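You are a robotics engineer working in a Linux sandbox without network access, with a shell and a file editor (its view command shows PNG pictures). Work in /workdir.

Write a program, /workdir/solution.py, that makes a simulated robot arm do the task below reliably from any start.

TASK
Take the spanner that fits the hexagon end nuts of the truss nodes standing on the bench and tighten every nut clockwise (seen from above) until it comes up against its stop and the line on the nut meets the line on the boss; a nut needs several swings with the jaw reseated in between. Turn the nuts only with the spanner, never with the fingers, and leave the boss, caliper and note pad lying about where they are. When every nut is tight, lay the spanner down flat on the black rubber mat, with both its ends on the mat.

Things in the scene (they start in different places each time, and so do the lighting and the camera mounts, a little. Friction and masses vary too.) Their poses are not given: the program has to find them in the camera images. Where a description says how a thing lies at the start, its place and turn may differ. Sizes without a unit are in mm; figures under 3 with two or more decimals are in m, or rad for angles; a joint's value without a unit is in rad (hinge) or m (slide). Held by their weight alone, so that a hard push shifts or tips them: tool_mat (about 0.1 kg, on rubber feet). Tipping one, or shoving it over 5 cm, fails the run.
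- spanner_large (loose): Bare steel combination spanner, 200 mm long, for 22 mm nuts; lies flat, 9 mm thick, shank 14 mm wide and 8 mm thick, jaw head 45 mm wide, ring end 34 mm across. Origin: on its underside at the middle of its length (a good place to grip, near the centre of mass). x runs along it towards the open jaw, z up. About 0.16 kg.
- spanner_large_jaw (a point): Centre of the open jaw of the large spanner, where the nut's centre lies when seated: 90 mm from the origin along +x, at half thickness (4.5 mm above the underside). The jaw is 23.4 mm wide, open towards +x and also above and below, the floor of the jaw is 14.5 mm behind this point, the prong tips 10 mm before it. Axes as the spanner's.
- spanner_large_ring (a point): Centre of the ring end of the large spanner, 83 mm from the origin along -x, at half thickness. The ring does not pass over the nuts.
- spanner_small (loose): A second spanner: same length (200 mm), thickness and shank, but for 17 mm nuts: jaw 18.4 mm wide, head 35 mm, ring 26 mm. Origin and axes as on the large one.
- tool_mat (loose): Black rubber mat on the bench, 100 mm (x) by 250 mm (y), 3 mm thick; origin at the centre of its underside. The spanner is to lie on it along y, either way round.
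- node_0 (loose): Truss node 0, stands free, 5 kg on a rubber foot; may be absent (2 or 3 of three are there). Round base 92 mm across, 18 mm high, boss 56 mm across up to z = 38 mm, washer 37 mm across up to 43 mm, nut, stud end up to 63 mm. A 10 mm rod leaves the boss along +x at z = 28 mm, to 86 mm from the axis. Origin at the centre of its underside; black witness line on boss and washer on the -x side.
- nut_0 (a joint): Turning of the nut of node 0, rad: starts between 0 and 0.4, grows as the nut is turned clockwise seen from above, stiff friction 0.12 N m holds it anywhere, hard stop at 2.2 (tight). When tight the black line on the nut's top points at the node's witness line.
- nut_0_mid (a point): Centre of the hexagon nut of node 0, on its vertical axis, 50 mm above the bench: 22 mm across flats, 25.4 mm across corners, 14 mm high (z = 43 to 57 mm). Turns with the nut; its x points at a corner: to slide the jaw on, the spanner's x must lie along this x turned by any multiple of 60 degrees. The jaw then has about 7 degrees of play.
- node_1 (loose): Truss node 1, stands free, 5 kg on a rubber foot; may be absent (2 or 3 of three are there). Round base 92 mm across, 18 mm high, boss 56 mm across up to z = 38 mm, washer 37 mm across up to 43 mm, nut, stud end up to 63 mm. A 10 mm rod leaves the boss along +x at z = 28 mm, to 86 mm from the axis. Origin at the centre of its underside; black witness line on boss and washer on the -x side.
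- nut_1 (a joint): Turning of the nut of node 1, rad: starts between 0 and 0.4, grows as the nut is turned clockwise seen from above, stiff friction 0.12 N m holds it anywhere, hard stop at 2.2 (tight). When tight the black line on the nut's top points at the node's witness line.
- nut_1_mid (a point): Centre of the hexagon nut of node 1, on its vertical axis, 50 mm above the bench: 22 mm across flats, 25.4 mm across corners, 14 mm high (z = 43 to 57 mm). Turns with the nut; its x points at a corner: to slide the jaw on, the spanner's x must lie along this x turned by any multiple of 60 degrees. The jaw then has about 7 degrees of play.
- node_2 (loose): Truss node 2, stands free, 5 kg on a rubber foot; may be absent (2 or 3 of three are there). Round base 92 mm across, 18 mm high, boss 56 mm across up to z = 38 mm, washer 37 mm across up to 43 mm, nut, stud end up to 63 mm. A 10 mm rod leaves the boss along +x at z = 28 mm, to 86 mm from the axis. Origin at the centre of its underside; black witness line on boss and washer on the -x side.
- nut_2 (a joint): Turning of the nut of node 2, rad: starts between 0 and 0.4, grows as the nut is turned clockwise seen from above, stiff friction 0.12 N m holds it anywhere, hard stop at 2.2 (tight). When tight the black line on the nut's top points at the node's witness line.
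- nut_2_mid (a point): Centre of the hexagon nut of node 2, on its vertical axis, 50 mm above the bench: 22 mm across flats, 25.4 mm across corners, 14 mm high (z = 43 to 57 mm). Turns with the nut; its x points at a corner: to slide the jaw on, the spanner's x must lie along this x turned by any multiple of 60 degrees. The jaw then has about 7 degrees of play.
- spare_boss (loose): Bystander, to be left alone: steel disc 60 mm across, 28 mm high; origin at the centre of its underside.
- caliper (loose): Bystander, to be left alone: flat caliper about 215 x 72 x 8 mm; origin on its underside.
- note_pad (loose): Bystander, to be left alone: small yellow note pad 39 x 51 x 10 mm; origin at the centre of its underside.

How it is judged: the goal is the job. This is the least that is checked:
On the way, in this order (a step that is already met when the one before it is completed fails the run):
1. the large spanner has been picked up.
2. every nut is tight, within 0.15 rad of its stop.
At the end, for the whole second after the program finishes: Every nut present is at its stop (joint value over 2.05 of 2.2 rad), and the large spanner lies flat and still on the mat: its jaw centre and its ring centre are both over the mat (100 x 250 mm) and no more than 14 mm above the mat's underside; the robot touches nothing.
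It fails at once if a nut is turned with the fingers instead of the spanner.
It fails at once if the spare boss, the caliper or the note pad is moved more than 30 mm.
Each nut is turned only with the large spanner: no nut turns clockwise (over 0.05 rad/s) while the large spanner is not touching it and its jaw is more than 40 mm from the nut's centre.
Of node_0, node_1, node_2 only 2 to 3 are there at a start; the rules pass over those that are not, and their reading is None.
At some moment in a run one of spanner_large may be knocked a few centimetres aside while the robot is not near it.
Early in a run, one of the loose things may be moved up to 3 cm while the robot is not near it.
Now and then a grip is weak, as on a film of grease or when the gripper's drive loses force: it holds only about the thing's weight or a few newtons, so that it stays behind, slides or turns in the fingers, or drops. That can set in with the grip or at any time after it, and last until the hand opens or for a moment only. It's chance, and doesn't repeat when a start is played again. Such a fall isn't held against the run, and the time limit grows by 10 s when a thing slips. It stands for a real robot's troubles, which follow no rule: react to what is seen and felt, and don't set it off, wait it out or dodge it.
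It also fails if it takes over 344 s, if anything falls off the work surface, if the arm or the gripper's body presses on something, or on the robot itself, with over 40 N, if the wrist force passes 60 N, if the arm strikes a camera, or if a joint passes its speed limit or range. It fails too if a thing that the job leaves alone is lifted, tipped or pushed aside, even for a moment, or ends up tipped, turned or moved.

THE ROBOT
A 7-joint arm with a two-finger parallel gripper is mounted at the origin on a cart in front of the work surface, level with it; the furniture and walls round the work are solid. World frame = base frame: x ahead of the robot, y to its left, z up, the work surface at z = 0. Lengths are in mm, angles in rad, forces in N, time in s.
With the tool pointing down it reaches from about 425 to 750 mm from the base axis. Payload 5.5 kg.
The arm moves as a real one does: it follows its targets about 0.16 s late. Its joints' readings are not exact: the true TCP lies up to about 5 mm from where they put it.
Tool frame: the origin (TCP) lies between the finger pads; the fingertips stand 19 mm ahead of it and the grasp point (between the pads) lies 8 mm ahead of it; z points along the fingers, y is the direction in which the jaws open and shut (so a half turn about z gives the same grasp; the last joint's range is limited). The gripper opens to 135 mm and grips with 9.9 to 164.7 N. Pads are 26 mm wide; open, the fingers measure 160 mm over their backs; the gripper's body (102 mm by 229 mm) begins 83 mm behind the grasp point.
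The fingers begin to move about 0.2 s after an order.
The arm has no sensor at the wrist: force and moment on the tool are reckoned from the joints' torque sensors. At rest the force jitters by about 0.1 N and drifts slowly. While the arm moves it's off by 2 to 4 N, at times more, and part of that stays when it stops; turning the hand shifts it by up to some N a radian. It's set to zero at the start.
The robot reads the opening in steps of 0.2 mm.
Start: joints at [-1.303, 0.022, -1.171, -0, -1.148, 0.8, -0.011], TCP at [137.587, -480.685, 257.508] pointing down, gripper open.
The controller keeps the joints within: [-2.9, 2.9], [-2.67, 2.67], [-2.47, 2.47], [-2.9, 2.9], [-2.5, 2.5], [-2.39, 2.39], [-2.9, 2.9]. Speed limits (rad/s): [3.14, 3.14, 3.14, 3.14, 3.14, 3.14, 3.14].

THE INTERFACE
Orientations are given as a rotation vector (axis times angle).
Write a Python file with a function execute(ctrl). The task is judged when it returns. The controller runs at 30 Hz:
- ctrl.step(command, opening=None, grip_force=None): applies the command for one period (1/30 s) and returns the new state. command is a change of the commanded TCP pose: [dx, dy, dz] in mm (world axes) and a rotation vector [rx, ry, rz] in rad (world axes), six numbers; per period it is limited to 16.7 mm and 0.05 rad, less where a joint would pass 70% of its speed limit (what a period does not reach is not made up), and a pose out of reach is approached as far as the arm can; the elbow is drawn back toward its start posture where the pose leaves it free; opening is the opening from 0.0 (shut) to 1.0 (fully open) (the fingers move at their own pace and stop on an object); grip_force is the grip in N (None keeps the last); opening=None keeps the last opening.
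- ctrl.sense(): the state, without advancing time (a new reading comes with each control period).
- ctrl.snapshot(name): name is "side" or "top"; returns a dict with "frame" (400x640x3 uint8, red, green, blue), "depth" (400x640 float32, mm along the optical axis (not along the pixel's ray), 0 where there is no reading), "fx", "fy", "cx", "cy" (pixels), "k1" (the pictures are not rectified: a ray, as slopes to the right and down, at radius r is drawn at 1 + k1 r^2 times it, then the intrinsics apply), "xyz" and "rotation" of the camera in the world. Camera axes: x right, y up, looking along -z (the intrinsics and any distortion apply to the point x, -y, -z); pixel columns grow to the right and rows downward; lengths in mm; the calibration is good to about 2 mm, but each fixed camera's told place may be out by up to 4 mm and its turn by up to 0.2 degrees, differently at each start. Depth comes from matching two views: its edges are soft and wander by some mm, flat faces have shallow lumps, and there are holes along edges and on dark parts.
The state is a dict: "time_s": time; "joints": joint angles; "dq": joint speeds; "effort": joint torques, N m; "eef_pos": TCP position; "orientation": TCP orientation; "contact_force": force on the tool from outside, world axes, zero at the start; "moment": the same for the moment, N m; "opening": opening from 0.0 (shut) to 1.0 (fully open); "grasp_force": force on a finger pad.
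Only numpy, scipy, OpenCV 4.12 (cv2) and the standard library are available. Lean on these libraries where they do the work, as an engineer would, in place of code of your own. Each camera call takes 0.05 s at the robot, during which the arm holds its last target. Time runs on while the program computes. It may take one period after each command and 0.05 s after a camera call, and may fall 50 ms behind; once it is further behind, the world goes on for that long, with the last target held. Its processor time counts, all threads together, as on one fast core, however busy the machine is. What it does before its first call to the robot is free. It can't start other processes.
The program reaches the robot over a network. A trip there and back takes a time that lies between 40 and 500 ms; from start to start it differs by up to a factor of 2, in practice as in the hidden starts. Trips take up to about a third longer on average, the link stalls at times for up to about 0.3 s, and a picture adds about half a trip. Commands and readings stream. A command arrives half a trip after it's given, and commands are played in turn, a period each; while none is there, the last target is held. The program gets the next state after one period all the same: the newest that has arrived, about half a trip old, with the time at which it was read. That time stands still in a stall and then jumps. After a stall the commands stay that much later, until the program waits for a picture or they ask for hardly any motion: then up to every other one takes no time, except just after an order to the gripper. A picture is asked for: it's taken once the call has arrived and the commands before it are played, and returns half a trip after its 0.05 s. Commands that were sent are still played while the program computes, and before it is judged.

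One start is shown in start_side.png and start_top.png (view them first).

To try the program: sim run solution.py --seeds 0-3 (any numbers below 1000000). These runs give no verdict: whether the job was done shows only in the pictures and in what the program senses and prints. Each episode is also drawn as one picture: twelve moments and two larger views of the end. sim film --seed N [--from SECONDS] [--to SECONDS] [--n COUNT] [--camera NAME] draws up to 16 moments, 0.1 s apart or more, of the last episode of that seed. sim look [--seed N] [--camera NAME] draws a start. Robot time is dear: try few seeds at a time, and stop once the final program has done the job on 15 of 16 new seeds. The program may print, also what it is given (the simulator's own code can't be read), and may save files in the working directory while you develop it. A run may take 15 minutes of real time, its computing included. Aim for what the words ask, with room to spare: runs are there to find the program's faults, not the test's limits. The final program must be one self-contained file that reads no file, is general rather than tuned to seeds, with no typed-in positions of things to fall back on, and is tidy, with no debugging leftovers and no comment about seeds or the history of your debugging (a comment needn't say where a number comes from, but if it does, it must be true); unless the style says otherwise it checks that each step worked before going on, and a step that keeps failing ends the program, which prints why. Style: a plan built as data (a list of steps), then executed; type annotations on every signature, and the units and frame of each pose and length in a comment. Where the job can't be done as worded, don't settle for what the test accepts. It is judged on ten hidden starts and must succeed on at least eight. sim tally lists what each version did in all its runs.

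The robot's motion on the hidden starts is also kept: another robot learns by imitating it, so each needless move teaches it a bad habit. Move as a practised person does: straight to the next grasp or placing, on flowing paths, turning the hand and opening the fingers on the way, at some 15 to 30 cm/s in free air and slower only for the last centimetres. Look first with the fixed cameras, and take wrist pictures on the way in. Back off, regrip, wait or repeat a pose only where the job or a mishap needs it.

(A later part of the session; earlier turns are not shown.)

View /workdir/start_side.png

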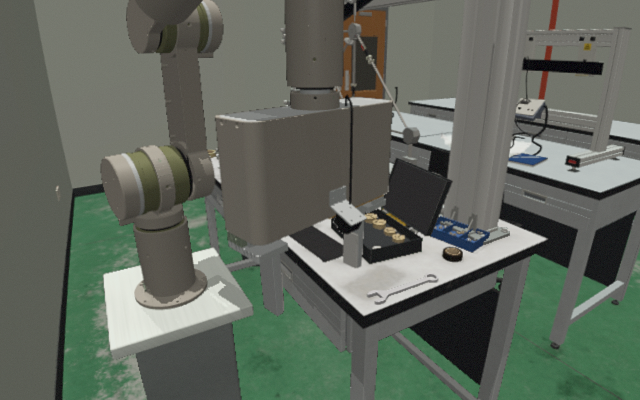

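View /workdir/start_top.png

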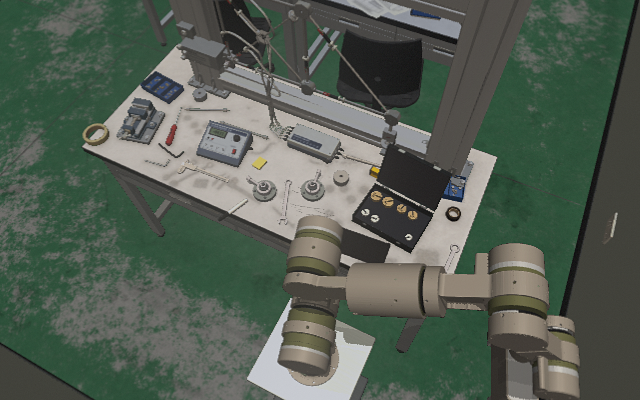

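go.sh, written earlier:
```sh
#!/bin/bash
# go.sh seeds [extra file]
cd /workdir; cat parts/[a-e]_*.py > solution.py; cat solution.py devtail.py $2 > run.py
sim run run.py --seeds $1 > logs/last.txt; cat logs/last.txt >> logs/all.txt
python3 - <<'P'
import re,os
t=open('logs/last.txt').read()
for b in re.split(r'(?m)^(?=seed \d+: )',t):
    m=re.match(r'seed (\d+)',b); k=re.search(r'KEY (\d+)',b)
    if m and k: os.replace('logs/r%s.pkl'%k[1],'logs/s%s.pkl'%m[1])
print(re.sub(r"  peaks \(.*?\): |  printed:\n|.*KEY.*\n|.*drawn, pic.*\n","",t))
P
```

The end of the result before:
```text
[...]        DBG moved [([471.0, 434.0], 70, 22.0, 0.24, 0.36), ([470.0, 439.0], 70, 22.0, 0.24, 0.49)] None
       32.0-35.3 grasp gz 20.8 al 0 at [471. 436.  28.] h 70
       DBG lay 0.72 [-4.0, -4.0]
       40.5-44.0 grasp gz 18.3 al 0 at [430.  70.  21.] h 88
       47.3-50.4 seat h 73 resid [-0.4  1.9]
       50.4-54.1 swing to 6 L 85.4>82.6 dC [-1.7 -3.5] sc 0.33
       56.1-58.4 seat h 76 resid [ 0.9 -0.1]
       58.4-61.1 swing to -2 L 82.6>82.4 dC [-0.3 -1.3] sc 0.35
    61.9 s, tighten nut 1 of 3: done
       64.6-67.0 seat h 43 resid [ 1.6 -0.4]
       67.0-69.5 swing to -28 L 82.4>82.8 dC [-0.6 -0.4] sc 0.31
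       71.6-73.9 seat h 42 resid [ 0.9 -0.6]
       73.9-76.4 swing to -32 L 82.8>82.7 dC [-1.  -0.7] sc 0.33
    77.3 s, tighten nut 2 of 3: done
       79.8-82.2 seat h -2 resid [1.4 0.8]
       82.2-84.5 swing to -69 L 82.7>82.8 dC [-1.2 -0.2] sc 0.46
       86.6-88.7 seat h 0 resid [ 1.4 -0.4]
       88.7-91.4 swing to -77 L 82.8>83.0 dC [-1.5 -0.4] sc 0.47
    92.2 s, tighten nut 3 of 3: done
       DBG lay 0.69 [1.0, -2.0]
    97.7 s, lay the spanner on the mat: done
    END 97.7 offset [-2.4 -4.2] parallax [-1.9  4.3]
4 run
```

```bash
cd /workdir; for s in 5 9 10 6; do cp logs/s$s.pkl drops/c$s.pkl; done; python3 lk.py c5:1 c9:1 c9:2;  python3 - <<'E'
import pickle,numpy as np
for s,t0,t1 in ((5,29.2,99),(9,40.6,42.6),(9,54.2,99)):
  log=pickle.load(open('logs/s%d.pkl'%s,'rb'))[0]; print(s)
  for l in [l for l in log if t1>l[2]['time_s']>t0][::3]: print(round(l[2]['time_s'],2),l[3],l[0].round(1),l[2]['eef_pos'].round(1),l[2]['contact_force'].round(),round(l[2]['grasp_force'],1),round(l[2]['opening']*135,1))
E
```

View /workdir/pics/a.png

```text
5
29.23 close_in [443.6 385.5 134.3] [428.7 333.  153.3] [ 1. -3.  1.] 0.0 41.9
29.32 close_in [444.9 389.8 132.9] [435.7 355.7 145.8] [-0. -4.  0.] 0.0 41.9
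29.43 grasp [445.  390.1 132.7] [441.1 373.6 139.6] [-0. -3. -0.] 0.0 41.9
29.54 grasp [445.  390.1 127.6] [443.7 383.  136.2] [-1. -5.  1.] 0.0 41.9
29.63 grasp [445.  390.1 110.6] [444.7 386.5 134.6] [-1. -5.  1.] 0.0 41.9
29.73 grasp [445.  390.1  90.1] [444.8 387.9 132. ] [-1. -5.  5.] 0.0 45.3
29.83 grasp [445.  390.1  73.4] [445.4 389.1 120.9] [-0. -5.  5.] 0.0 49.4
29.93 grasp [445.  390.1  59.8] [445.7 389.7 101.5] [ 1. -4.  3.] 0.0 49.8
30.04 grasp [445.  390.1  50.7] [445.2 389.5  81.4] [ 0. -2.  1.] 0.0 50.0
30.13 grasp [445.  390.1  43.7] [445.  389.4  67.5] [ 1. -3.  1.] 0.0 50.0
30.22 grasp [445.  390.1  39.1] [445.  389.4  57.9] [ 0. -4.  1.] 0.0 50.0
30.33 grasp [445.  390.1  37.8] [445.4 389.7  49.4] [ -6. -12.  52.] 26.4 50.0
9
40.65 grasp [559.8 244.2 102.8] [533.6 184.  128.8] [-4. -1. -1.] 0.0 41.9
40.73 grasp [565.4 256.9  90.5] [540.1 197.8 123.4] [-2. -2. -1.] 0.0 41.9
40.86 grasp [566.6 259.5  75.2] [551.6 223.7 112.7] [-1.  1. -1.] 0.0 41.9
40.95 grasp [566.6 259.5  59.7] [559.3 241.1 103.2] [-1. -0. -0.] 0.0 41.9
41.05 grasp [566.6 259.5  47.2] [562.6 252.3  90.5] [-0.  1. -1.] 0.0 41.9
41.14 grasp [566.6 259.5  38.8] [564.8 256.9  80. ] [-0.  1.  2.] 0.0 41.9
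41.26 grasp [566.6 259.5  32.3] [567.8 259.3  63.3] [-1.  2. -1.] 0.0 41.9
41.34 grasp [566.6 259.5  28.6] [567.3 259.2  52.2] [-2.  2. -1.] 0.0 41.9
41.46 grasp [566.6 259.5  27.8] [567.5 259.4  41.5] [-5.  4. 33.] 16.1 41.9
41.54 recover [566.6 259.5  27.9] [568.4 259.9  38.8] [-5.  2.  2.] 0.0 41.9
41.66 recover [566.6 259.5  29. ] [566.9 259.2  31. ] [-1.  2. -1.] 0.0 41.9
41.75 recover [566.6 259.5  32.4] [566.6 259.   29.2] [-2.  3. -0.] 0.0 41.9
41.85 recover [566.6 259.5  37.8] [566.7 259.1  29.1] [-1.  2. -0.] 0.0 41.9
41.95 recover [566.6 259.5  43.8] [566.7 259.1  29.1] [-1.  2.  0.] 0.0 41.9
42.05 recover [566.6 259.5  48.9] [566.9 259.2  29.3] [-3.  2. -2.] 0.0 41.9
42.16 recover [566.6 259.5  51.9] [566.7 259.1  33.6] [-2.  2. -2.] 0.0 41.9
42.25 recover [566.6 259.5  52.8] [566.2 258.9  40.2] [-1.  2. -2.] 0.0 41.9
42.34 close_in [566.6 259.5  52.8] [566.7 259.1  46.2] [-1.  1. -4.] 0.0 41.9
42.45 close_in [566.6 259.5  54.5] [566.9 259.2  50.4] [-2.  2. -2.] 0.0 41.9
42.54 close_in [566.6 259.5  61.9] [566.9 259.2  52. ] [-1.  1. -3.] 0.0 41.9
9
54.23 grasp [542.2 182.7 130.7] [535.1 170.2 139.7] [-3. -1. -1.] 0.0 41.9
54.32 grasp [545.8 185.9 118.4] [538.3 175.1 137.2] [-2. -2. -1.] 0.0 41.9
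54.43 grasp [550.4 190.1  98.2] [540.7 178.8 134.6] [-3. -2.  1.] 0.0 41.9
54.53 grasp [552.  191.6  80.3] [542.  181.5 128.9] [-1. -3.  1.] 0.0 49.6
54.63 grasp [552.1 191.6  64.3] [547.5 186.  117.4] [-3. -2.  1.] 0.0 52.4
54.73 grasp [552.1 191.6  50.7] [551.3 189.4  98.8] [-1. -1. -0.] 0.0 52.8
54.84 grasp [552.1 191.6  41.4] [551.9 190.7  78.8] [-3. -3.  0.] 0.0 52.8
54.93 grasp [552.1 191.6  34.4] [552.  191.1  64. ] [-1. -1. -0.] 0.0 52.8
```

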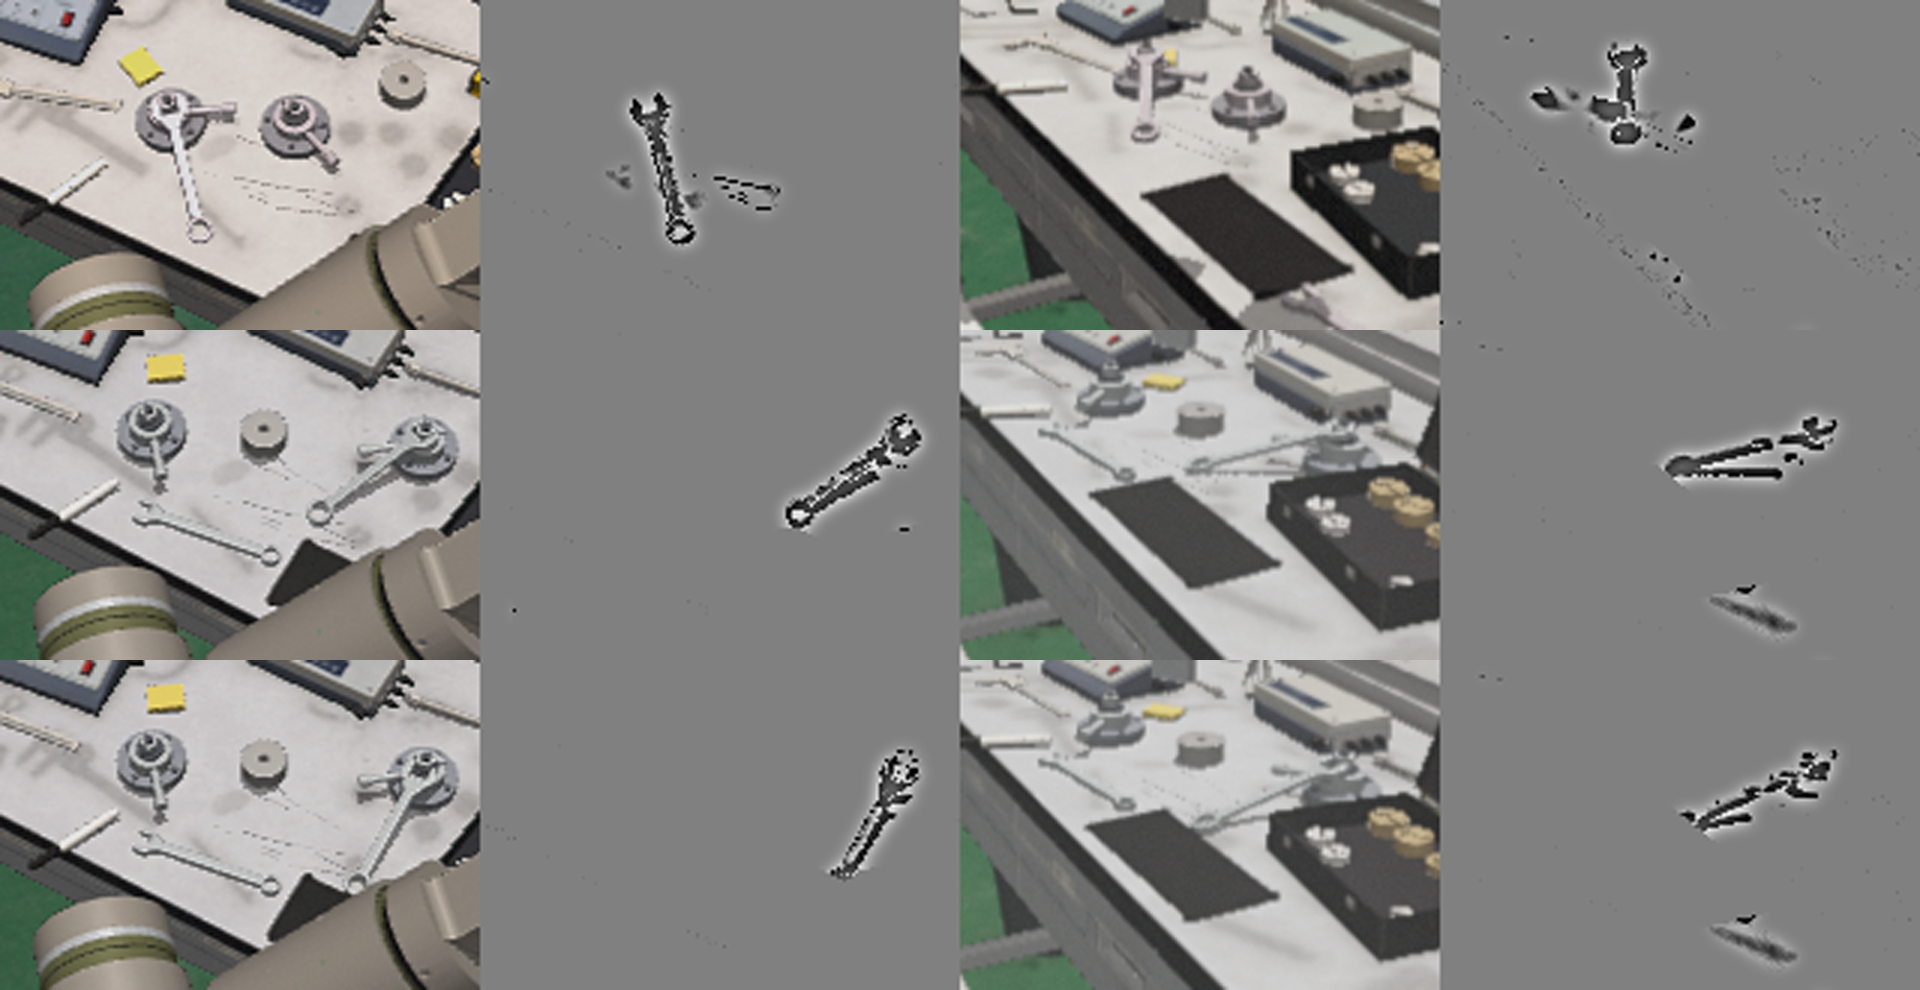

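```bash
cd /workdir; python3 - <<'E'
from ed import sub
sub('b_vision.py',
('def find_fallen_spanner',None),'''def find_fallen_spanner(views: tuple[View, ...], changes: list[Array], last: Pose, parallax: Array,
                        rests: Callable[[Pose, float], bool]) -> tuple[Pose, ...] | None:
    """The large spanner, level or propped up, with the help of pictures of what has changed; a pose per camera.

    `last` is where it left the hand; `parallax` (mm, world) is the side camera's places less the top one's;
    `rests` tells whether something would hold it up in a pose, give or take a distance (mm).
    """
    guesses = []  # camera, pose, reach (mm)
    for ring_z, jaw_z in ((0, 0), (0, 21), (0, 44), (21, 44), (44, 44), (25, 0), (44, 0)):
        z, slope = (ring_z + jaw_z) / 2, (jaw_z - ring_z) / 180
        for k, view in enumerate(views):
            guesses += [(k, Pose(last.xy + (k - 0.5) * parallax, last.heading + turn, z, slope), (36, 36))
                        for turn in np.arange(-0.32, 0.33, 0.08)]
            for bar, flip in product(find_bars(view, changes[k], view.height < 100, 2), (0, np.pi)):
                lean = (bar.xy - view.eye[:2]) / view.eye[2]  # how far a raised point seems shifted, per height
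                skew = np.arcsin(slope * turned(lean, -bar.heading - flip)[1])
                guesses.append((k, Pose(bar.xy - z * lean, bar.heading + flip - skew, z, slope), (60, 18)))
    matches = [(k, slide(views[k], changes[k], LARGE, pose, reach)) for k, pose, reach in guesses if rests(pose, reach[1])]
    matches = sorted((m for m in matches if rests(m[1], 0)), key=lambda m: -m[1].score)

    # A shadow is a change too, but it lacks the spanner's edges, and only one camera puts it there.
    edges = [view.detail(100, thin=True) * (cv2.blur(np.abs(change), (5, 5)) > 0.015) for view, change in zip(views, changes)]

    def polish(k: int, pose: Pose, reach: float) -> Pose:
        both = [fit(views[k], picture[k], LARGE, pose, (reach, reach), 0.03, 1) for picture in (changes, edges)]
        return replace(max(both, key=lambda p: p.score), score=(both[0].score + both[1].score) / 2)

    options = []
    for k in (TOP, SIDE):
        for _, match in [m for m in matches if m[0] == k][:6]:
            here = polish(k, match, 6)
            there = polish(1 - k, replace(here, xy=here.xy + (1 - 2 * k) * parallax), 10)
            options.append((there, here) if k == SIDE else (here, there))
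    for o in sorted(options, key=lambda poses: -sum(p.score for p in poses))[:3]: print('      ',[(p.xy.round().tolist(), round(np.degrees(p.heading)), p.z, round(p.slope, 2), round(p.score, 2)) for p in o])
    return max(options, key=lambda poses: sum(p.score for p in poses), default=None)
''')
sub('b_vision.py',"    guesses = []  # camera","    bars = [find_bars(view, change, view.height < 100, 2) for view, change in zip(views, changes)]\n    guesses = []  # camera","product(find_bars(view, changes[k], view.height < 100, 2), (0","product(bars[k], (0")
E
OMP_NUM_THREADS=1 python3 t10.py a3:1 a5:2 a8:1 b5:1 b5:2 b6:1 b8:1 c5:1 c9:1 c9:2 c10:1 a5:1 a7:1 | grep -v DBG | cut -c1-150
```

```text
a3:1 released [486. 141.  83.] 13
       [([483.0, 128.0], 18, 22.0, 0.24, 0.22), ([484.0, 130.0], 16, 22.0, 0.24, 0.18)]
       [([483.0, 128.0], 18, 22.0, 0.24, 0.22), ([489.0, 133.0], 16, 22.0, 0.24, 0.18)]
       [([482.0, 131.0], 15, 22.0, 0.24, 0.21), ([485.0, 131.0], 17, 22.0, 0.24, 0.19)]
   4.3s
a5:2 released [441. 388.  86.] 41
       [([426.0, 375.0], 38, 10.5, 0.12, 0.28), ([422.0, 375.0], 38, 10.5, 0.12, 0.15)]
       [([426.0, 375.0], 38, 10.5, 0.12, 0.28), ([423.0, 376.0], 38, 10.5, 0.12, 0.14)]
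       [([421.0, 370.0], 38, 22.0, 0.24, 0.2), ([427.0, 386.0], 38, 22.0, 0.24, 0.19)]
   4.0s
a8:1 released [550. 302.  83.] 78
       [([551.0, 289.0], 82, 22.0, 0.24, 0.29), ([551.0, 282.0], 81, 22.0, 0.24, 0.27)]
       [([551.0, 289.0], 81, 22.0, 0.24, 0.29), ([552.0, 283.0], 80, 22.0, 0.24, 0.26)]
       [([547.0, 290.0], 85, 22.0, 0.24, 0.28), ([552.0, 284.0], 84, 22.0, 0.24, 0.16)]
   4.5s
b5:1 released [525. 369.  83.] 101
       [([530.0, 361.0], 101, 44.0, 0.0, 0.29), ([529.0, 363.0], 102, 44.0, 0.0, 0.27)]
       [([530.0, 361.0], 101, 44.0, 0.0, 0.28), ([529.0, 364.0], 102, 44.0, 0.0, 0.27)]
       [([529.0, 361.0], 100, 44.0, 0.0, 0.28), ([529.0, 364.0], 102, 44.0, 0.0, 0.27)]
   4.8s
b5:2 released [525. 369.  83.] 101
       [([531.0, 360.0], 102, 44.0, 0.0, 0.26), ([530.0, 361.0], 104, 44.0, 0.0, 0.32)]
       [([531.0, 360.0], 104, 44.0, 0.0, 0.26), ([530.0, 361.0], 105, 44.0, 0.0, 0.32)]
       [([531.0, 360.0], 102, 44.0, 0.0, 0.26), ([530.0, 361.0], 104, 44.0, 0.0, 0.32)]
   4.9s
b6:1 released [542. 198.  84.] 64
       [([534.0, 199.0], 57, 22.0, 0.24, 0.26), ([542.0, 209.0], 59, 22.0, 0.24, 0.29)]
       [([533.0, 199.0], 56, 22.0, 0.24, 0.27), ([542.0, 210.0], 58, 22.0, 0.24, 0.28)]
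       [([535.0, 199.0], 58, 22.0, 0.24, 0.26), ([543.0, 210.0], 59, 22.0, 0.24, 0.29)]
   4.4s
b8:1 released [551. 308.  82.] 78
       [([552.0, 293.0], 81, 22.0, 0.24, 0.32), ([552.0, 288.0], 80, 22.0, 0.24, 0.28)]
       [([552.0, 294.0], 80, 22.0, 0.24, 0.29), ([552.0, 287.0], 80, 22.0, 0.24, 0.28)]
       [([541.0, 294.0], 85, 22.0, 0.24, 0.26), ([539.0, 290.0], 84, 22.0, 0.24, 0.16)]
   4.3s
c5:1 released [449. 396.  83.] 41
       [([467.0, 367.0], 62, 22.0, 0.24, 0.06), ([477.0, 383.0], 64, 22.0, 0.24, 0.37)]
       [([444.0, 386.0], 42, 22.0, 0.24, 0.35), ([442.0, 385.0], 40, 22.0, 0.24, 0.02)]
       [([444.0, 386.0], 42, 22.0, 0.24, 0.35), ([442.0, 385.0], 40, 22.0, 0.24, 0.02)]
   4.2s
c9:1 released [584. 217.  83.] -33
       [([597.0, 258.0], 9, 0.0, 0.0, 0.17), ([588.0, 263.0], 7, 0.0, 0.0, 0.46)]
       [([588.0, 209.0], -24, 22.0, 0.24, 0.27), ([576.0, 214.0], -25, 22.0, 0.24, 0.34)]
       [([591.0, 209.0], 334, 22.0, 0.24, 0.27), ([577.0, 215.0], 336, 22.0, 0.24, 0.34)]
   4.5s
c9:2 released [584. 217.  83.] -33
       [([553.0, 199.0], 211, 10.5, 0.12, 0.01), ([544.0, 189.0], 213, 10.5, 0.12, 0.26)]
       [([562.0, 164.0], 4, 22.0, 0.24, 0.11), ([554.0, 164.0], 6, 22.0, 0.24, 0.1)]
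       [([531.0, 148.0], 177, 22.0, -0.24, 0.09), ([509.0, 157.0], 178, 22.0, -0.24, 0.11)]
   4.8s
c10:1 released [470. 434.  83.] 72
       [([471.0, 434.0], 70, 22.0, 0.24, 0.34), ([470.0, 438.0], 70, 22.0, 0.24, 0.45)]
       [([471.0, 434.0], 70, 22.0, 0.24, 0.33), ([469.0, 439.0], 70, 22.0, 0.24, 0.46)]
       [([471.0, 434.0], 70, 22.0, 0.24, 0.33), ([470.0, 438.0], 71, 22.0, 0.24, 0.45)]
   4.7s
a5:1 released [418.  34.  24.] 90
       [([457.0, 19.0], 96, 0.0, 0.0, 0.01), ([459.0, 35.0], 94, 0.0, 0.0, 0.21)]
       [([463.0, 19.0], 92, 0.0, 0.0, 0.01), ([458.0, 35.0], 92, 0.0, 0.0, 0.17)]
       [([435.0, 13.0], 85, 12.5, -0.14, 0.01), ([446.0, 32.0], 87, 12.5, -0.14, 0.16)]
   3.4s
a7:1 released [428.  44.  20.] -92
       [([391.0, 49.0], -90, 0.0, 0.0, 0.0), ([395.0, 57.0], -88, 0.0, 0.0, 0.29)]
       [([392.0, 49.0], 270, 0.0, 0.0, 0.0), ([396.0, 57.0], 271, 0.0, 0.0, 0.29)]
       [([380.0, 19.0], 264, 10.5, 0.12, 0.0), ([385.0, 26.0], 266, 10.5, 0.12, 0.23)]
   3.8s
```

```bash
cd /workdir && cat go.sh && cat parts/a_head.py parts/b_vision.py
```

```bash
cd /workdir && cat parts/c_plan.py parts/d_arm.py
```

```bash
cd /workdir && cat parts/e_job.py; cat devtail.py x_drop.py t10.py ed.py
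```

```text
#!/bin/bash
# go.sh seeds [extra file]
cd /workdir; cat parts/[a-e]_*.py > solution.py; cat solution.py devtail.py $2 > run.py
sim run run.py --seeds $1 > logs/last.txt; cat logs/last.txt >> logs/all.txt
python3 - <<'P'
import re,os
t=open('logs/last.txt').read()
for b in re.split(r'(?m)^(?=seed \d+: )',t):
    m=re.match(r'seed (\d+)',b); k=re.search(r'KEY (\d+)',b)
    if m and k: os.replace('logs/r%s.pkl'%k[1],'logs/s%s.pkl'%m[1])
print(re.sub(r"  peaks \(.*?\): |  printed:\n|.*KEY.*\n|.*drawn, pic.*\n","",t))
P
"""Tighten the nuts of the truss nodes with the large spanner, then lay it on the mat.

Lengths are in mm, angles in rad, forces in N and times in s. "World" is the robot's
base frame (x ahead, y left, z up, bench at z = 0); headings run anticlockwise from world x.
"""
from __future__ import annotations

from collections.abc import Callable, Iterable
from dataclasses import dataclass, field, replace
from functools import partial
from itertools import permutations, product
from typing import Any

import cv2
import numpy as np
from scipy import ndimage
from scipy.spatial.transform import Rotation

Array = np.ndarray
cv2.setNumThreads(1)


class StepFailed(Exception):
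    """A step did not do what it should; the message says why."""


def unit(heading: float) -> Array:
    """Horizontal unit vector along a heading (rad)."""
    return np.array([np.cos(heading), np.sin(heading)])


def turned(points: Array, angle: float) -> Array:
    """Plane points (..., 2) turned anticlockwise about the origin by an angle (rad)."""
    c, s = np.cos(angle), np.sin(angle)
    return np.asarray(points, float) @ np.array([[c, s], [-s, c]])


def wrap(angle: Any, period: float = 2 * np.pi) -> Any:
    """An angle (rad) brought into the range of plus or minus half a period."""
    return (angle + period / 2) % period - period / 2


# ---------------------------------------------------------------- shapes

@dataclass(frozen=True)
class Prism:
    """An upright prism; outlines in mm in its object's frame, heights in mm above the object's underside."""
    outlines: tuple[Array, ...]  # the outer one first, then the holes
    bottom: float
    top: float
    paint: int  # prisms of the same paint look alike


def circle(radius: float, x: float = 0.0, y: float = 0.0) -> Array:
    """Outline (mm, object frame) of a circle about (x, y)."""
    return radius * unit(np.linspace(0, 2 * np.pi, 28, endpoint=False)).T + (x, y)


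def box(x0: float, x1: float, half_width: float) -> Array:
    """Outline (mm, object frame) of a rectangle along x."""
    return np.array([(x0, -half_width), (x1, -half_width), (x1, half_width), (x0, half_width)], float)


def spanner_shape(jaw: float, head: float, ring: float) -> tuple[Prism, ...]:
    """A spanner in its own frame, from the widths (mm) of its jaw, head and ring."""
    j, h, r = jaw / 2, head / 2, ring / 2
    floor = 90 - 0.62 * jaw
    arc = r * unit(np.linspace(np.pi, np.arcsin(7 / r), 10)).T + (r - 100, 0)
    half = np.vstack([arc, [(floor - 0.95 * h, 7), (floor + 1, 0.93 * h), (floor + 8, h), (92, 0.95 * h),
                            (100, j + 0.4 * (h - j)), (100, j), (floor, j)]])
    return (Prism((np.vstack([half, half[::-1] * (1, -1)]), circle(0.64 * r, r - 100)), 0, 9, 0),)


LARGE = spanner_shape(23.4, 45, 34)
SMALL = spanner_shape(18.4, 35, 26)
BASE = Prism((circle(46),), 0, 18, 0)
TOWER = (Prism((circle(28),), 18, 38, 1), Prism((circle(18.5),), 38, 43, 2),
         Prism((circle(12),), 43, 57, 3), Prism((circle(6),), 57, 63, 4))
BOLTS = tuple(Prism((circle(4, *(37 * unit(np.pi / 4 + k * np.pi / 2))),), 18, 19, 5) for k in range(4))
ROD = (Prism((box(28, 72, 4.5),), 25, 31, 6), Prism((box(72, 86, 6.5),), 24, 33, 6))
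MAT = (Prism((box(-125, 125, 50),), 0, 3, 0),)  # x along its long side
SPARE_BOSS = (Prism((circle(30), circle(5)), 0, 28, 0),)
NODE_BODY = (BASE, *TOWER)
NODE = (BASE, *BOLTS, *ROD, *TOWER)


# ---------------------------------------------------------------- vision

@dataclass(frozen=True)
class Pose:
    """Where something lies, in the world."""
    xy: Array  # mm, its origin
    heading: float  # rad, its x axis
    z: float = 0.0  # mm, its underside at the origin
    slope: float = 0.0  # rise of its x axis per length
    score: float = 0.0  # share of the picture's detail there that the shape explains


class View:
    """One camera picture, with the world points of its pixels."""

    def __init__(self, shot: dict[str, Any]) -> None:
        self.shot = shot
        self.eye = np.asarray(shot["xyz"], float)  # mm, world
        self.axes = Rotation.from_rotvec(shot["rotation"]).as_matrix()
        self.grey = cv2.cvtColor(shot["frame"], cv2.COLOR_RGB2GRAY).astype(np.float32)
        depth = shot["depth"]
        rows, cols = np.indices(depth.shape, dtype=np.float32)
        drawn = np.stack([(cols - shot["cx"]) / shot["fx"], (shot["cy"] - rows) / shot["fy"]], -1)
        slope = drawn
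        for _ in range(3):
            slope = drawn / (1 + shot["k1"] * (slope ** 2).sum(-1, keepdims=True))
        rays = np.dstack([slope, -np.ones_like(depth)]) @ self.axes.T
        # The depth is off by a share that is found from the bench, which lies at z = 0.
        raw = self.eye + rays * depth[..., None]
        bench = (depth > 0) & on_bench(raw[..., :2]) & (np.abs(raw[..., 2]) < 30) & (self.grey > 90)
        scale = self.eye[2] / (self.eye[2] - np.median(raw[bench, 2])) if bench.any() else 1.0
        self.white = float(np.percentile(self.grey[bench], 70)) if bench.any() else 255.0
        nearest = ndimage.distance_transform_edt(depth == 0, return_distances=False, return_indices=True)
        self.depth = depth[tuple(nearest)]  # mm, holes filled
        self.points = self.eye + rays * (scale * self.depth[..., None])  # mm, world
        self.height = self.points[..., 2].astype(np.float32)

    def pixels(self, points: Array) -> Array:
        """Picture coordinates (column, row) of world points (mm)."""
        local = (points - self.eye) @ self.axes
        slope = local[..., :2] / -local[..., 2:] * (1, -1)
        slope *= 1 + self.shot["k1"] * (slope ** 2).sum(-1, keepdims=True)
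        return (slope * (self.shot["fx"], self.shot["fy"]) + (self.shot["cx"], self.shot["cy"])).astype(np.float32)

    def rectify(self, image: Array, pose: Pose, z: float, half: tuple[int, int]) -> Array:
        """The image laid on the level plane at height z (mm): cells of CELL mm, columns along the pose's x."""
        cells = np.stack(np.meshgrid(np.arange(-half[0], half[0] + 1), np.arange(-half[1], half[1] + 1)), -1)
        xy = pose.xy + turned(CELL * cells, pose.heading)
        where = self.pixels(np.dstack([xy, np.full(xy.shape[:2], z)]))
        return cv2.remap(image, where, None, cv2.INTER_LINEAR)

    def detail(self, ceiling: float, thin: bool = False) -> Array:
        """Fine relative contrast, blank on things higher than the ceiling (mm).

        With `thin`, only narrow dark marks count, so that the borders of shadows and black things drop out.
        """
        log = np.log(self.grey + 15)
        usable = self.height < ceiling
        if thin:
            log -= cv2.morphologyEx(log, cv2.MORPH_CLOSE, cv2.getStructuringElement(cv2.MORPH_ELLIPSE, (7, 7)))
            black = cv2.morphologyEx((self.grey < 0.36 * self.white).astype(np.uint8), cv2.MORPH_OPEN, np.ones((3, 3), np.uint8))
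            usable = ndimage.binary_erosion(usable & (self.height > -25) & (black == 0), iterations=1)
        else:
            usable &= self.grey > 0.27 * self.white
        return 0.25 * np.tanh(high_pass(log, usable) / 0.25)

    def covered(self, shape: tuple[Prism, ...], pose: Pose, grow: int = 0) -> Array:
        """The pixels that a level shape's outline covers, grown (or shrunk) by some pixels."""
        mask = np.zeros(self.grey.shape, np.uint8)
        for z in (shape[0].bottom, shape[0].top):
            outline = np.insert(pose.xy + turned(shape[0].outlines[0], pose.heading), 2, z, -1)
            cv2.fillPoly(mask, [np.round(self.pixels(outline)).astype(np.int32)], 1)
        return (cv2.dilate if grow > 0 else cv2.erode)(mask, None, iterations=abs(grow)) > 0

    def changes(self, before: View, gone: Pose, mats: tuple[Pose, Pose]) -> Array:
        """As `detail`, for a picture that is dark wherever this one differs from an earlier one of the same camera.

        Allows for the spanner's place in the earlier picture (`gone`) and for the mat's places then and now.
        """
        old = cv2.inpaint(before.shot["frame"], before.covered(LARGE, gone, 3).astype(np.uint8), 3, cv2.INPAINT_TELEA)
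        old = old * np.median((self.grey + 1) / (before.grey + 1))
        usable = (self.height < 100) & (before.height < 100)
        on_mat = self.covered(MAT, mats[1], -2) & usable
        if on_mat.any():
            old[on_mat] = np.median(self.shot["frame"][on_mat], 0)
        usable &= on_mat | ~(self.covered(MAT, mats[0], 2) | self.covered(MAT, mats[1], 2))
        change = np.abs(self.shot["frame"] - old).max(-1)
        return high_pass(-0.3 * np.clip((change - 6) / 22, 0, 1), usable)


TOP, SIDE = 0, 1  # the cameras, in the order used wherever there is something per camera
CELL = 1.5  # mm, cell size of rectified pictures
FINE, COARSE = 0.6, 2.5  # px, blur of the camera and blur that is taken off as background
WORK_AREA = np.array([(330.0, -400.0), (770.0, 640.0)])  # mm, world corners of the bench part within reach


def high_pass(image: Array, usable: Array) -> Array:
    """An image less its local mean, and zero outside the usable pixels."""
    weight = cv2.erode(usable.astype(np.float32), np.ones((3, 3), np.uint8))
    mean = cv2.GaussianBlur(image * weight, (0, 0), COARSE) / (cv2.GaussianBlur(weight, (0, 0), COARSE) + 1e-6)
    return ((image - mean) * weight).astype(np.float32)


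def on_bench(xy: Array) -> Array:
    """Which world points (mm) lie in the work area."""
    return ((xy > WORK_AREA[0]) & (xy < WORK_AREA[1])).all(-1)


def templates(view: View, shape: tuple[Prism, ...], pose: Pose, z: float, half: tuple[int, int]) -> Array:
    """The detail that each kind of face of a shape would add to `View.rectify`: (faces, rows, columns)."""
    eye = turned(view.eye[:2] - pose.xy, -pose.heading)  # mm, object frame
    sub = 3
    labels = np.zeros(((2 * half[1] + 1) * sub, (2 * half[0] + 1) * sub), np.uint8)

    def drawn(outline: Array, height: float) -> Array:
        seen = eye + (outline - eye) * (view.eye[2] - z) / (view.eye[2] - pose.z - height - pose.slope * outline[:, :1])
        return np.round(16 * ((seen / CELL + half) * sub + (sub - 1) / 2)).astype(np.int32)

    for prism in shape:
        for outline in prism.outlines:
            low, high = drawn(outline, prism.bottom), drawn(outline, prism.top)
            for quad in np.stack([low, np.roll(low, 1, 0), np.roll(high, 1, 0), high], 1):
                cv2.fillConvexPoly(labels, quad, 2 * prism.paint + 1, shift=4)
        cv2.fillPoly(labels, [drawn(o, prism.top) for o in prism.outlines], 2 * prism.paint + 2, shift=4)
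    faces = [2 * paint + k for paint in sorted({prism.paint for prism in shape}) for k in (1, 2)]
    size = (2 * half[0] + 1, 2 * half[1] + 1)
    cover = np.array([cv2.resize((labels == f).astype(np.float32), size, interpolation=cv2.INTER_AREA) for f in faces])

    steps = pose.xy + turned(CELL * np.array([(0, 0), (1, 0), (0, 1)]), pose.heading)
    corner = view.pixels(np.c_[steps, np.full(3, z)])
    offsets = np.stack(np.meshgrid(*[np.arange(-20, 21)] * 2), -1) @ (corner[1:] - corner[0])
    fine, coarse = (np.exp(-0.5 * (offsets ** 2).sum(-1) / s ** 2) for s in (FINE, COARSE))
    kernel = (fine / fine.sum() - coarse / coarse.sum()).astype(np.float32)
    return np.array([cv2.filter2D(c, -1, kernel, borderType=cv2.BORDER_CONSTANT) for c in cover])


def summit(values: Array) -> float:
    """Place of the top of a parabola through three neighbouring values, from the middle one."""
    bend = values[0] - 2 * values[1] + values[2] if len(values) == 3 else 0.0
    return float(np.clip((values[0] - values[2]) / (2 * bend), -1, 1)) if bend < 0 else 0.0


def slide(view: View, detail: Array, shape: tuple[Prism, ...], pose: Pose, reach: tuple[float, float]) -> Pose:
    """The best match of a shape within reach (mm, along and across) of a pose, at that pose's heading."""
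    top = max(prism.top for prism in shape)
    z = pose.z + top / 2
    lean = np.abs(turned(view.eye[:2] - pose.xy, -pose.heading)) / (view.eye[2] - z) * (top / 2 + 100 * abs(pose.slope))
    extent = np.abs(np.vstack([prism.outlines[0] for prism in shape])).max(0) + lean + 10
    half = tuple(int(n) for n in extent / CELL)
    margin = tuple(int(np.ceil(r / CELL)) for r in reach)
    faces = templates(view, shape, pose, z, half)
    near = cv2.dilate((np.abs(faces).max(0) > 0.12).astype(np.float32), np.ones((5, 5), np.uint8))
    flat = (faces * near).reshape(len(faces), -1)
    power, mix = np.linalg.eigh(flat @ flat.T)
    basis = ((mix / np.sqrt(power + 0.5)).T @ flat).reshape(faces.shape).astype(np.float32)
    picture = view.rectify(detail, pose, z, (half[0] + margin[0], half[1] + margin[1]))
    explained = sum(cv2.matchTemplate(picture, b, cv2.TM_CCORR) ** 2 for b in basis)
    score = explained / (cv2.matchTemplate(picture ** 2, near, cv2.TM_CCORR) + 0.02 ** 2 * near.sum())
    side_darker = cv2.matchTemplate(picture, faces[0] * near, cv2.TM_CCORR) < 0
    row, col = np.unravel_index(np.argmax(score * side_darker), score.shape)
    shift = (col + summit(score[row, col - 1:col + 2]) - margin[0], row + summit(score[row - 1:row + 2, col]) - margin[1])
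    return replace(pose, xy=pose.xy + turned(CELL * np.array(shift), pose.heading),
                   score=float(score[row, col] * side_darker[row, col]))


def fit(view: View, detail: Array, shape: tuple[Prism, ...], pose: Pose, reach: tuple[float, float],
        step: float, count: int) -> Pose:
    """As `slide`, but also trying `count` headings, `step` rad apart, to either side."""
    tries = [slide(view, detail, shape, replace(pose, heading=pose.heading + k * step), reach)
             for k in range(-count, count + 1)]
    scores = np.array([t.score for t in tries])
    best = int(np.argmax(scores))
    return replace(tries[best], heading=tries[best].heading + step * summit(scores[best - 1:best + 2]))


def find_nodes(top: View) -> list[Pose]:
    """The truss nodes, headed along their rods: lone towers in the depth picture that also look like a node."""
    smooth = cv2.GaussianBlur(np.clip(top.height, -20, 90), (0, 0), 2)
    around = ndimage.percentile_filter(smooth[::4, ::4], 30, 9).repeat(4, 0).repeat(4, 1)
    peaks = (smooth == ndimage.maximum_filter(smooth, 15)) & (smooth - around > 30) & (smooth < 75) & (around < 14)
    peaks &= on_bench(top.points[..., :2])
    detail = top.detail(100)
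    bodies: list[Pose] = []
    for xy in top.points[peaks, :2]:
        body, disc = (slide(top, detail, shape, Pose(xy, 0.0), (18, 18)) for shape in (NODE_BODY, SPARE_BOSS))
        rim = cv2.remap(top.height, top.pixels(np.insert(body.xy + circle(42), 2, 18, -1)[None]), None, cv2.INTER_LINEAR)
        if (body.score > max(0.25, disc.score + 0.08) and np.percentile(rim, 75) < 35
                and all(np.linalg.norm(body.xy - other.xy) > 60 for other in bodies)):
            bodies.append(body)
    return [find_rod(top, detail, body) for body in bodies]


def find_rod(top: View, detail: Array, body: Pose) -> Pose:
    """A node's pose with the heading of its rod: a ridge in the depth picture, which the bolts on the base agree with."""
    headings = np.linspace(-np.pi, np.pi, 72, endpoint=False)
    spokes = np.insert(body.xy + np.linspace(55, 80, 8)[:, None, None] * unit(headings).T, 2, 30, -1)
    heights = cv2.remap(np.minimum(top.height, 33), top.pixels(spokes), None, cv2.INTER_LINEAR)
    profile = ndimage.gaussian_filter1d(heights.mean(0), 1, mode="wrap")
    ridge = profile - (np.roll(profile, 4) + np.roll(profile, -4)) / 2  # mm
    crests = np.flatnonzero(ridge == ndimage.maximum_filter1d(ridge, 7, mode="wrap"))
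    options = []
    for k in crests[np.argsort(-ridge[crests])[:4]]:
        pose = fit(top, detail, NODE, replace(body, heading=headings[k]), (2, 2), 0.05, 2)
        rod, bolts = (slide(top, detail, part, pose, (1, 1)).score for part in (ROD, BOLTS))
        options.append((ridge[k] / 10 + 4 * rod + 4 * bolts, pose))
    return max(options, key=lambda option: option[0])[1]


def find_mat(view: View) -> Pose | None:
    """The mat, headed along its long side: a flat black rectangle of its size."""
    centre = Pose(WORK_AREA.mean(0), 0.0)
    half = ((WORK_AREA[1] - WORK_AREA[0]) / 2 / CELL).astype(int)
    found = []
    for level in (0.3, 0.42, 0.55):
        black = (view.grey < level * view.white) & (view.height < 14)
        mask = (view.rectify(black.astype(np.float32), centre, 3, tuple(half)) > 0.5).astype(np.uint8)
        mask = cv2.morphologyEx(mask, cv2.MORPH_CLOSE, np.ones((3, 3), np.uint8))
        mask = cv2.morphologyEx(mask, cv2.MORPH_OPEN, np.ones((31, 31), np.uint8))
        for contour in cv2.findContours(mask, cv2.RETR_EXTERNAL, cv2.CHAIN_APPROX_SIMPLE)[0]:
            middle, sides, degrees = cv2.minAreaRect(contour)
            misfit = np.abs(np.sort(sides) * CELL - (100, 250)).max()
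            if misfit < 25:
                heading = np.radians(degrees) + (np.pi / 2 if sides[1] > sides[0] else 0)
                found.append(Pose(centre.xy + CELL * (np.array(middle) - half), heading, score=-misfit))
    return max(found, key=lambda p: p.score, default=None)


def find_bars(view: View, detail: Array, allowed: Array, count: int) -> list[Pose]:
    """Long straight streaks among the allowed pixels, the clearest first: places where a spanner may lie."""
    centre = Pose(WORK_AREA.mean(0), 0.0)
    half = ((WORK_AREA[1] - WORK_AREA[0]) / 2 / CELL).astype(int)
    plan = view.rectify(np.clip(detail, -0.08, 0.08), centre, 5, tuple(half))[::2, ::2]
    open_bench = cv2.blur(view.rectify(allowed.astype(np.float32), centre, 5, tuple(half))[::2, ::2], (17, 17)) > 0.8
    size = int(np.hypot(*plan.shape))
    headings = np.arange(0, 180, 3)
    energies = []
    for degrees in headings:
        turn = cv2.getRotationMatrix2D(tuple(half / 2), float(degrees), 1)
        turn[:, 2] += size / 2 - half / 2
        level = cv2.warpAffine(plan, turn, (size, size))
        straight = cv2.GaussianBlur(cv2.blur(level, (39, 1)) ** 2, (1, 11), 0, sigmaY=2.5)
        energy = straight / (cv2.blur(level ** 2, (39, 11)) + 1.5e-3)
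        energies.append(cv2.warpAffine(energy, turn, plan.shape[::-1], flags=cv2.WARP_INVERSE_MAP))
    stack = np.array(energies)
    best = stack.max(0) * open_bench
    bars: list[Pose] = []
    peaks = np.argwhere((best == ndimage.maximum_filter(best, 9)) & (best > 0.05))
    for row, col in peaks[np.argsort(-best[tuple(peaks.T)])]:
        k = int(np.argmax(stack[:, row, col]))
        heading = np.radians(headings[k] + 3 * summit(stack[:, row, col].take([k - 1, k, k + 1], mode="wrap")))
        xy = centre.xy + CELL * (2 * np.array([col, row]) - half)
        if not any((np.abs(turned(xy - bar.xy, -bar.heading)) < (45, 12)).all() for bar in bars):
            bars.append(Pose(xy, float(heading)))
    return bars[:count]


@dataclass(frozen=True)
class Sighting:
    """A spanner found on the bench."""
    pose: Pose
    largeness: float  # how much better the large shape matches than the small one
    per_view: tuple[Pose, ...]  # where each camera puts it


def find_spanners(views: tuple[View, ...]) -> list[Sighting]:
    """Everything on the bench that looks like a spanner, the best match first."""
    details = [view.detail(30, thin=True) for view in views]
    rough = []
    for view, detail in zip(views, details):
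        for bar in find_bars(view, detail, (view.grey > 0.4 * view.white) & (np.abs(view.height) < 22), 8):
            ends = [max((slide(view, detail, shape, replace(bar, heading=bar.heading + flip), (55, 15))
                         for shape in (LARGE, SMALL)), key=lambda p: p.score) for flip in (0, np.pi)]
            worse, better = sorted(ends, key=lambda p: p.score)
            rough.append(replace(better, score=2 * better.score - worse.score))  # a mere line fits both ways round
    places: list[Pose] = []
    for pose in sorted(rough, key=lambda p: -p.score):
        if all(np.linalg.norm(pose.xy - p.xy) > 30 for p in places):
            places.append(pose)
    sightings = []
    for place in places[:3]:
        options = {}
        for flip in (0, np.pi):
            for name, shape in (("large", LARGE), ("small", SMALL)):
                guess = replace(place, heading=place.heading + flip)
                options[name, flip] = [fit(v, d, shape, guess, (20, 18), 0.025, 2) for v, d in zip(views, details)]
        total = {key: sum(p.score ** 2 for p in poses) for key, poses in options.items()}
        name, flip = max(total, key=total.get)
        poses = options[name, flip]
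        sightings.append(Sighting(replace(max(poses, key=lambda p: p.score), score=np.sqrt(total[name, flip])),
                                  total["large", flip] - total["small", flip], tuple(poses)))
    return sorted(sightings, key=lambda s: -s.pose.score)


def find_large_spanner(views: tuple[View, ...]) -> Sighting | None:
    """The spanner lying on the bare bench that is clearly the large one."""
    large = [s for s in find_spanners(views) if s.pose.score > 0.5 and s.largeness > 0.06]
    return max(large, key=lambda s: s.largeness, default=None)


def find_fallen_spanner(views: tuple[View, ...], changes: list[Array], last: Pose, parallax: Array,
                        rests: Callable[[Pose, float], bool]) -> tuple[Pose, ...] | None:
    """The large spanner, level or propped up, with the help of pictures of what has changed; a pose per camera.

    `last` is where it left the hand; `parallax` (mm, world) is the side camera's places less the top one's;
    `rests` tells whether something would hold it up in a pose, give or take a distance (mm).
    """
    bars = [find_bars(view, change, view.height < 100, 2) for view, change in zip(views, changes)]
    guesses = []  # camera, pose, reach (mm)
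    for ring_z, jaw_z in ((0, 0), (0, 21), (0, 44), (21, 44), (44, 44), (25, 0), (44, 0)):
        z, slope = (ring_z + jaw_z) / 2, (jaw_z - ring_z) / 180
        for k, view in enumerate(views):
            guesses += [(k, Pose(last.xy + (k - 0.5) * parallax, last.heading + turn, z, slope), (36, 36))
                        for turn in np.arange(-0.32, 0.33, 0.08)]
            for bar, flip in product(bars[k], (0, np.pi)):
                lean = (bar.xy - view.eye[:2]) / view.eye[2]  # how far a raised point seems shifted, per height
                skew = np.arcsin(slope * turned(lean, -bar.heading - flip)[1])
                guesses.append((k, Pose(bar.xy - z * lean, bar.heading + flip - skew, z, slope), (60, 18)))
    matches = [(k, slide(views[k], changes[k], LARGE, pose, reach)) for k, pose, reach in guesses if rests(pose, reach[1])]
    matches = sorted((m for m in matches if rests(m[1], 0)), key=lambda m: -m[1].score)

    # A shadow is a change too, but it lacks the spanner's edges, and only one camera puts it there.
    edges = [view.detail(100, thin=True) * (cv2.blur(np.abs(change), (5, 5)) > 0.015) for view, change in zip(views, changes)]

    def polish(k: int, pose: Pose, reach: float) -> Pose:
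        both = [fit(views[k], picture[k], LARGE, pose, (reach, reach), 0.03, 1) for picture in (changes, edges)]
        return replace(max(both, key=lambda p: p.score), score=(both[0].score + both[1].score) / 2)

    options = []
    for k in (TOP, SIDE):
        for _, match in [m for m in matches if m[0] == k][:6]:
            here = polish(k, match, 6)
            there = polish(1 - k, replace(here, xy=here.xy + (1 - 2 * k) * parallax), 10)
            options.append((there, here) if k == SIDE else (here, there))
    for o in sorted(options, key=lambda poses: -sum(p.score for p in poses))[:3]: print('      ',[(p.xy.round().tolist(), round(np.degrees(p.heading)), p.z, round(p.slope, 2), round(p.score, 2)) for p in o])
    return max(options, key=lambda poses: sum(p.score for p in poses), default=None)
```

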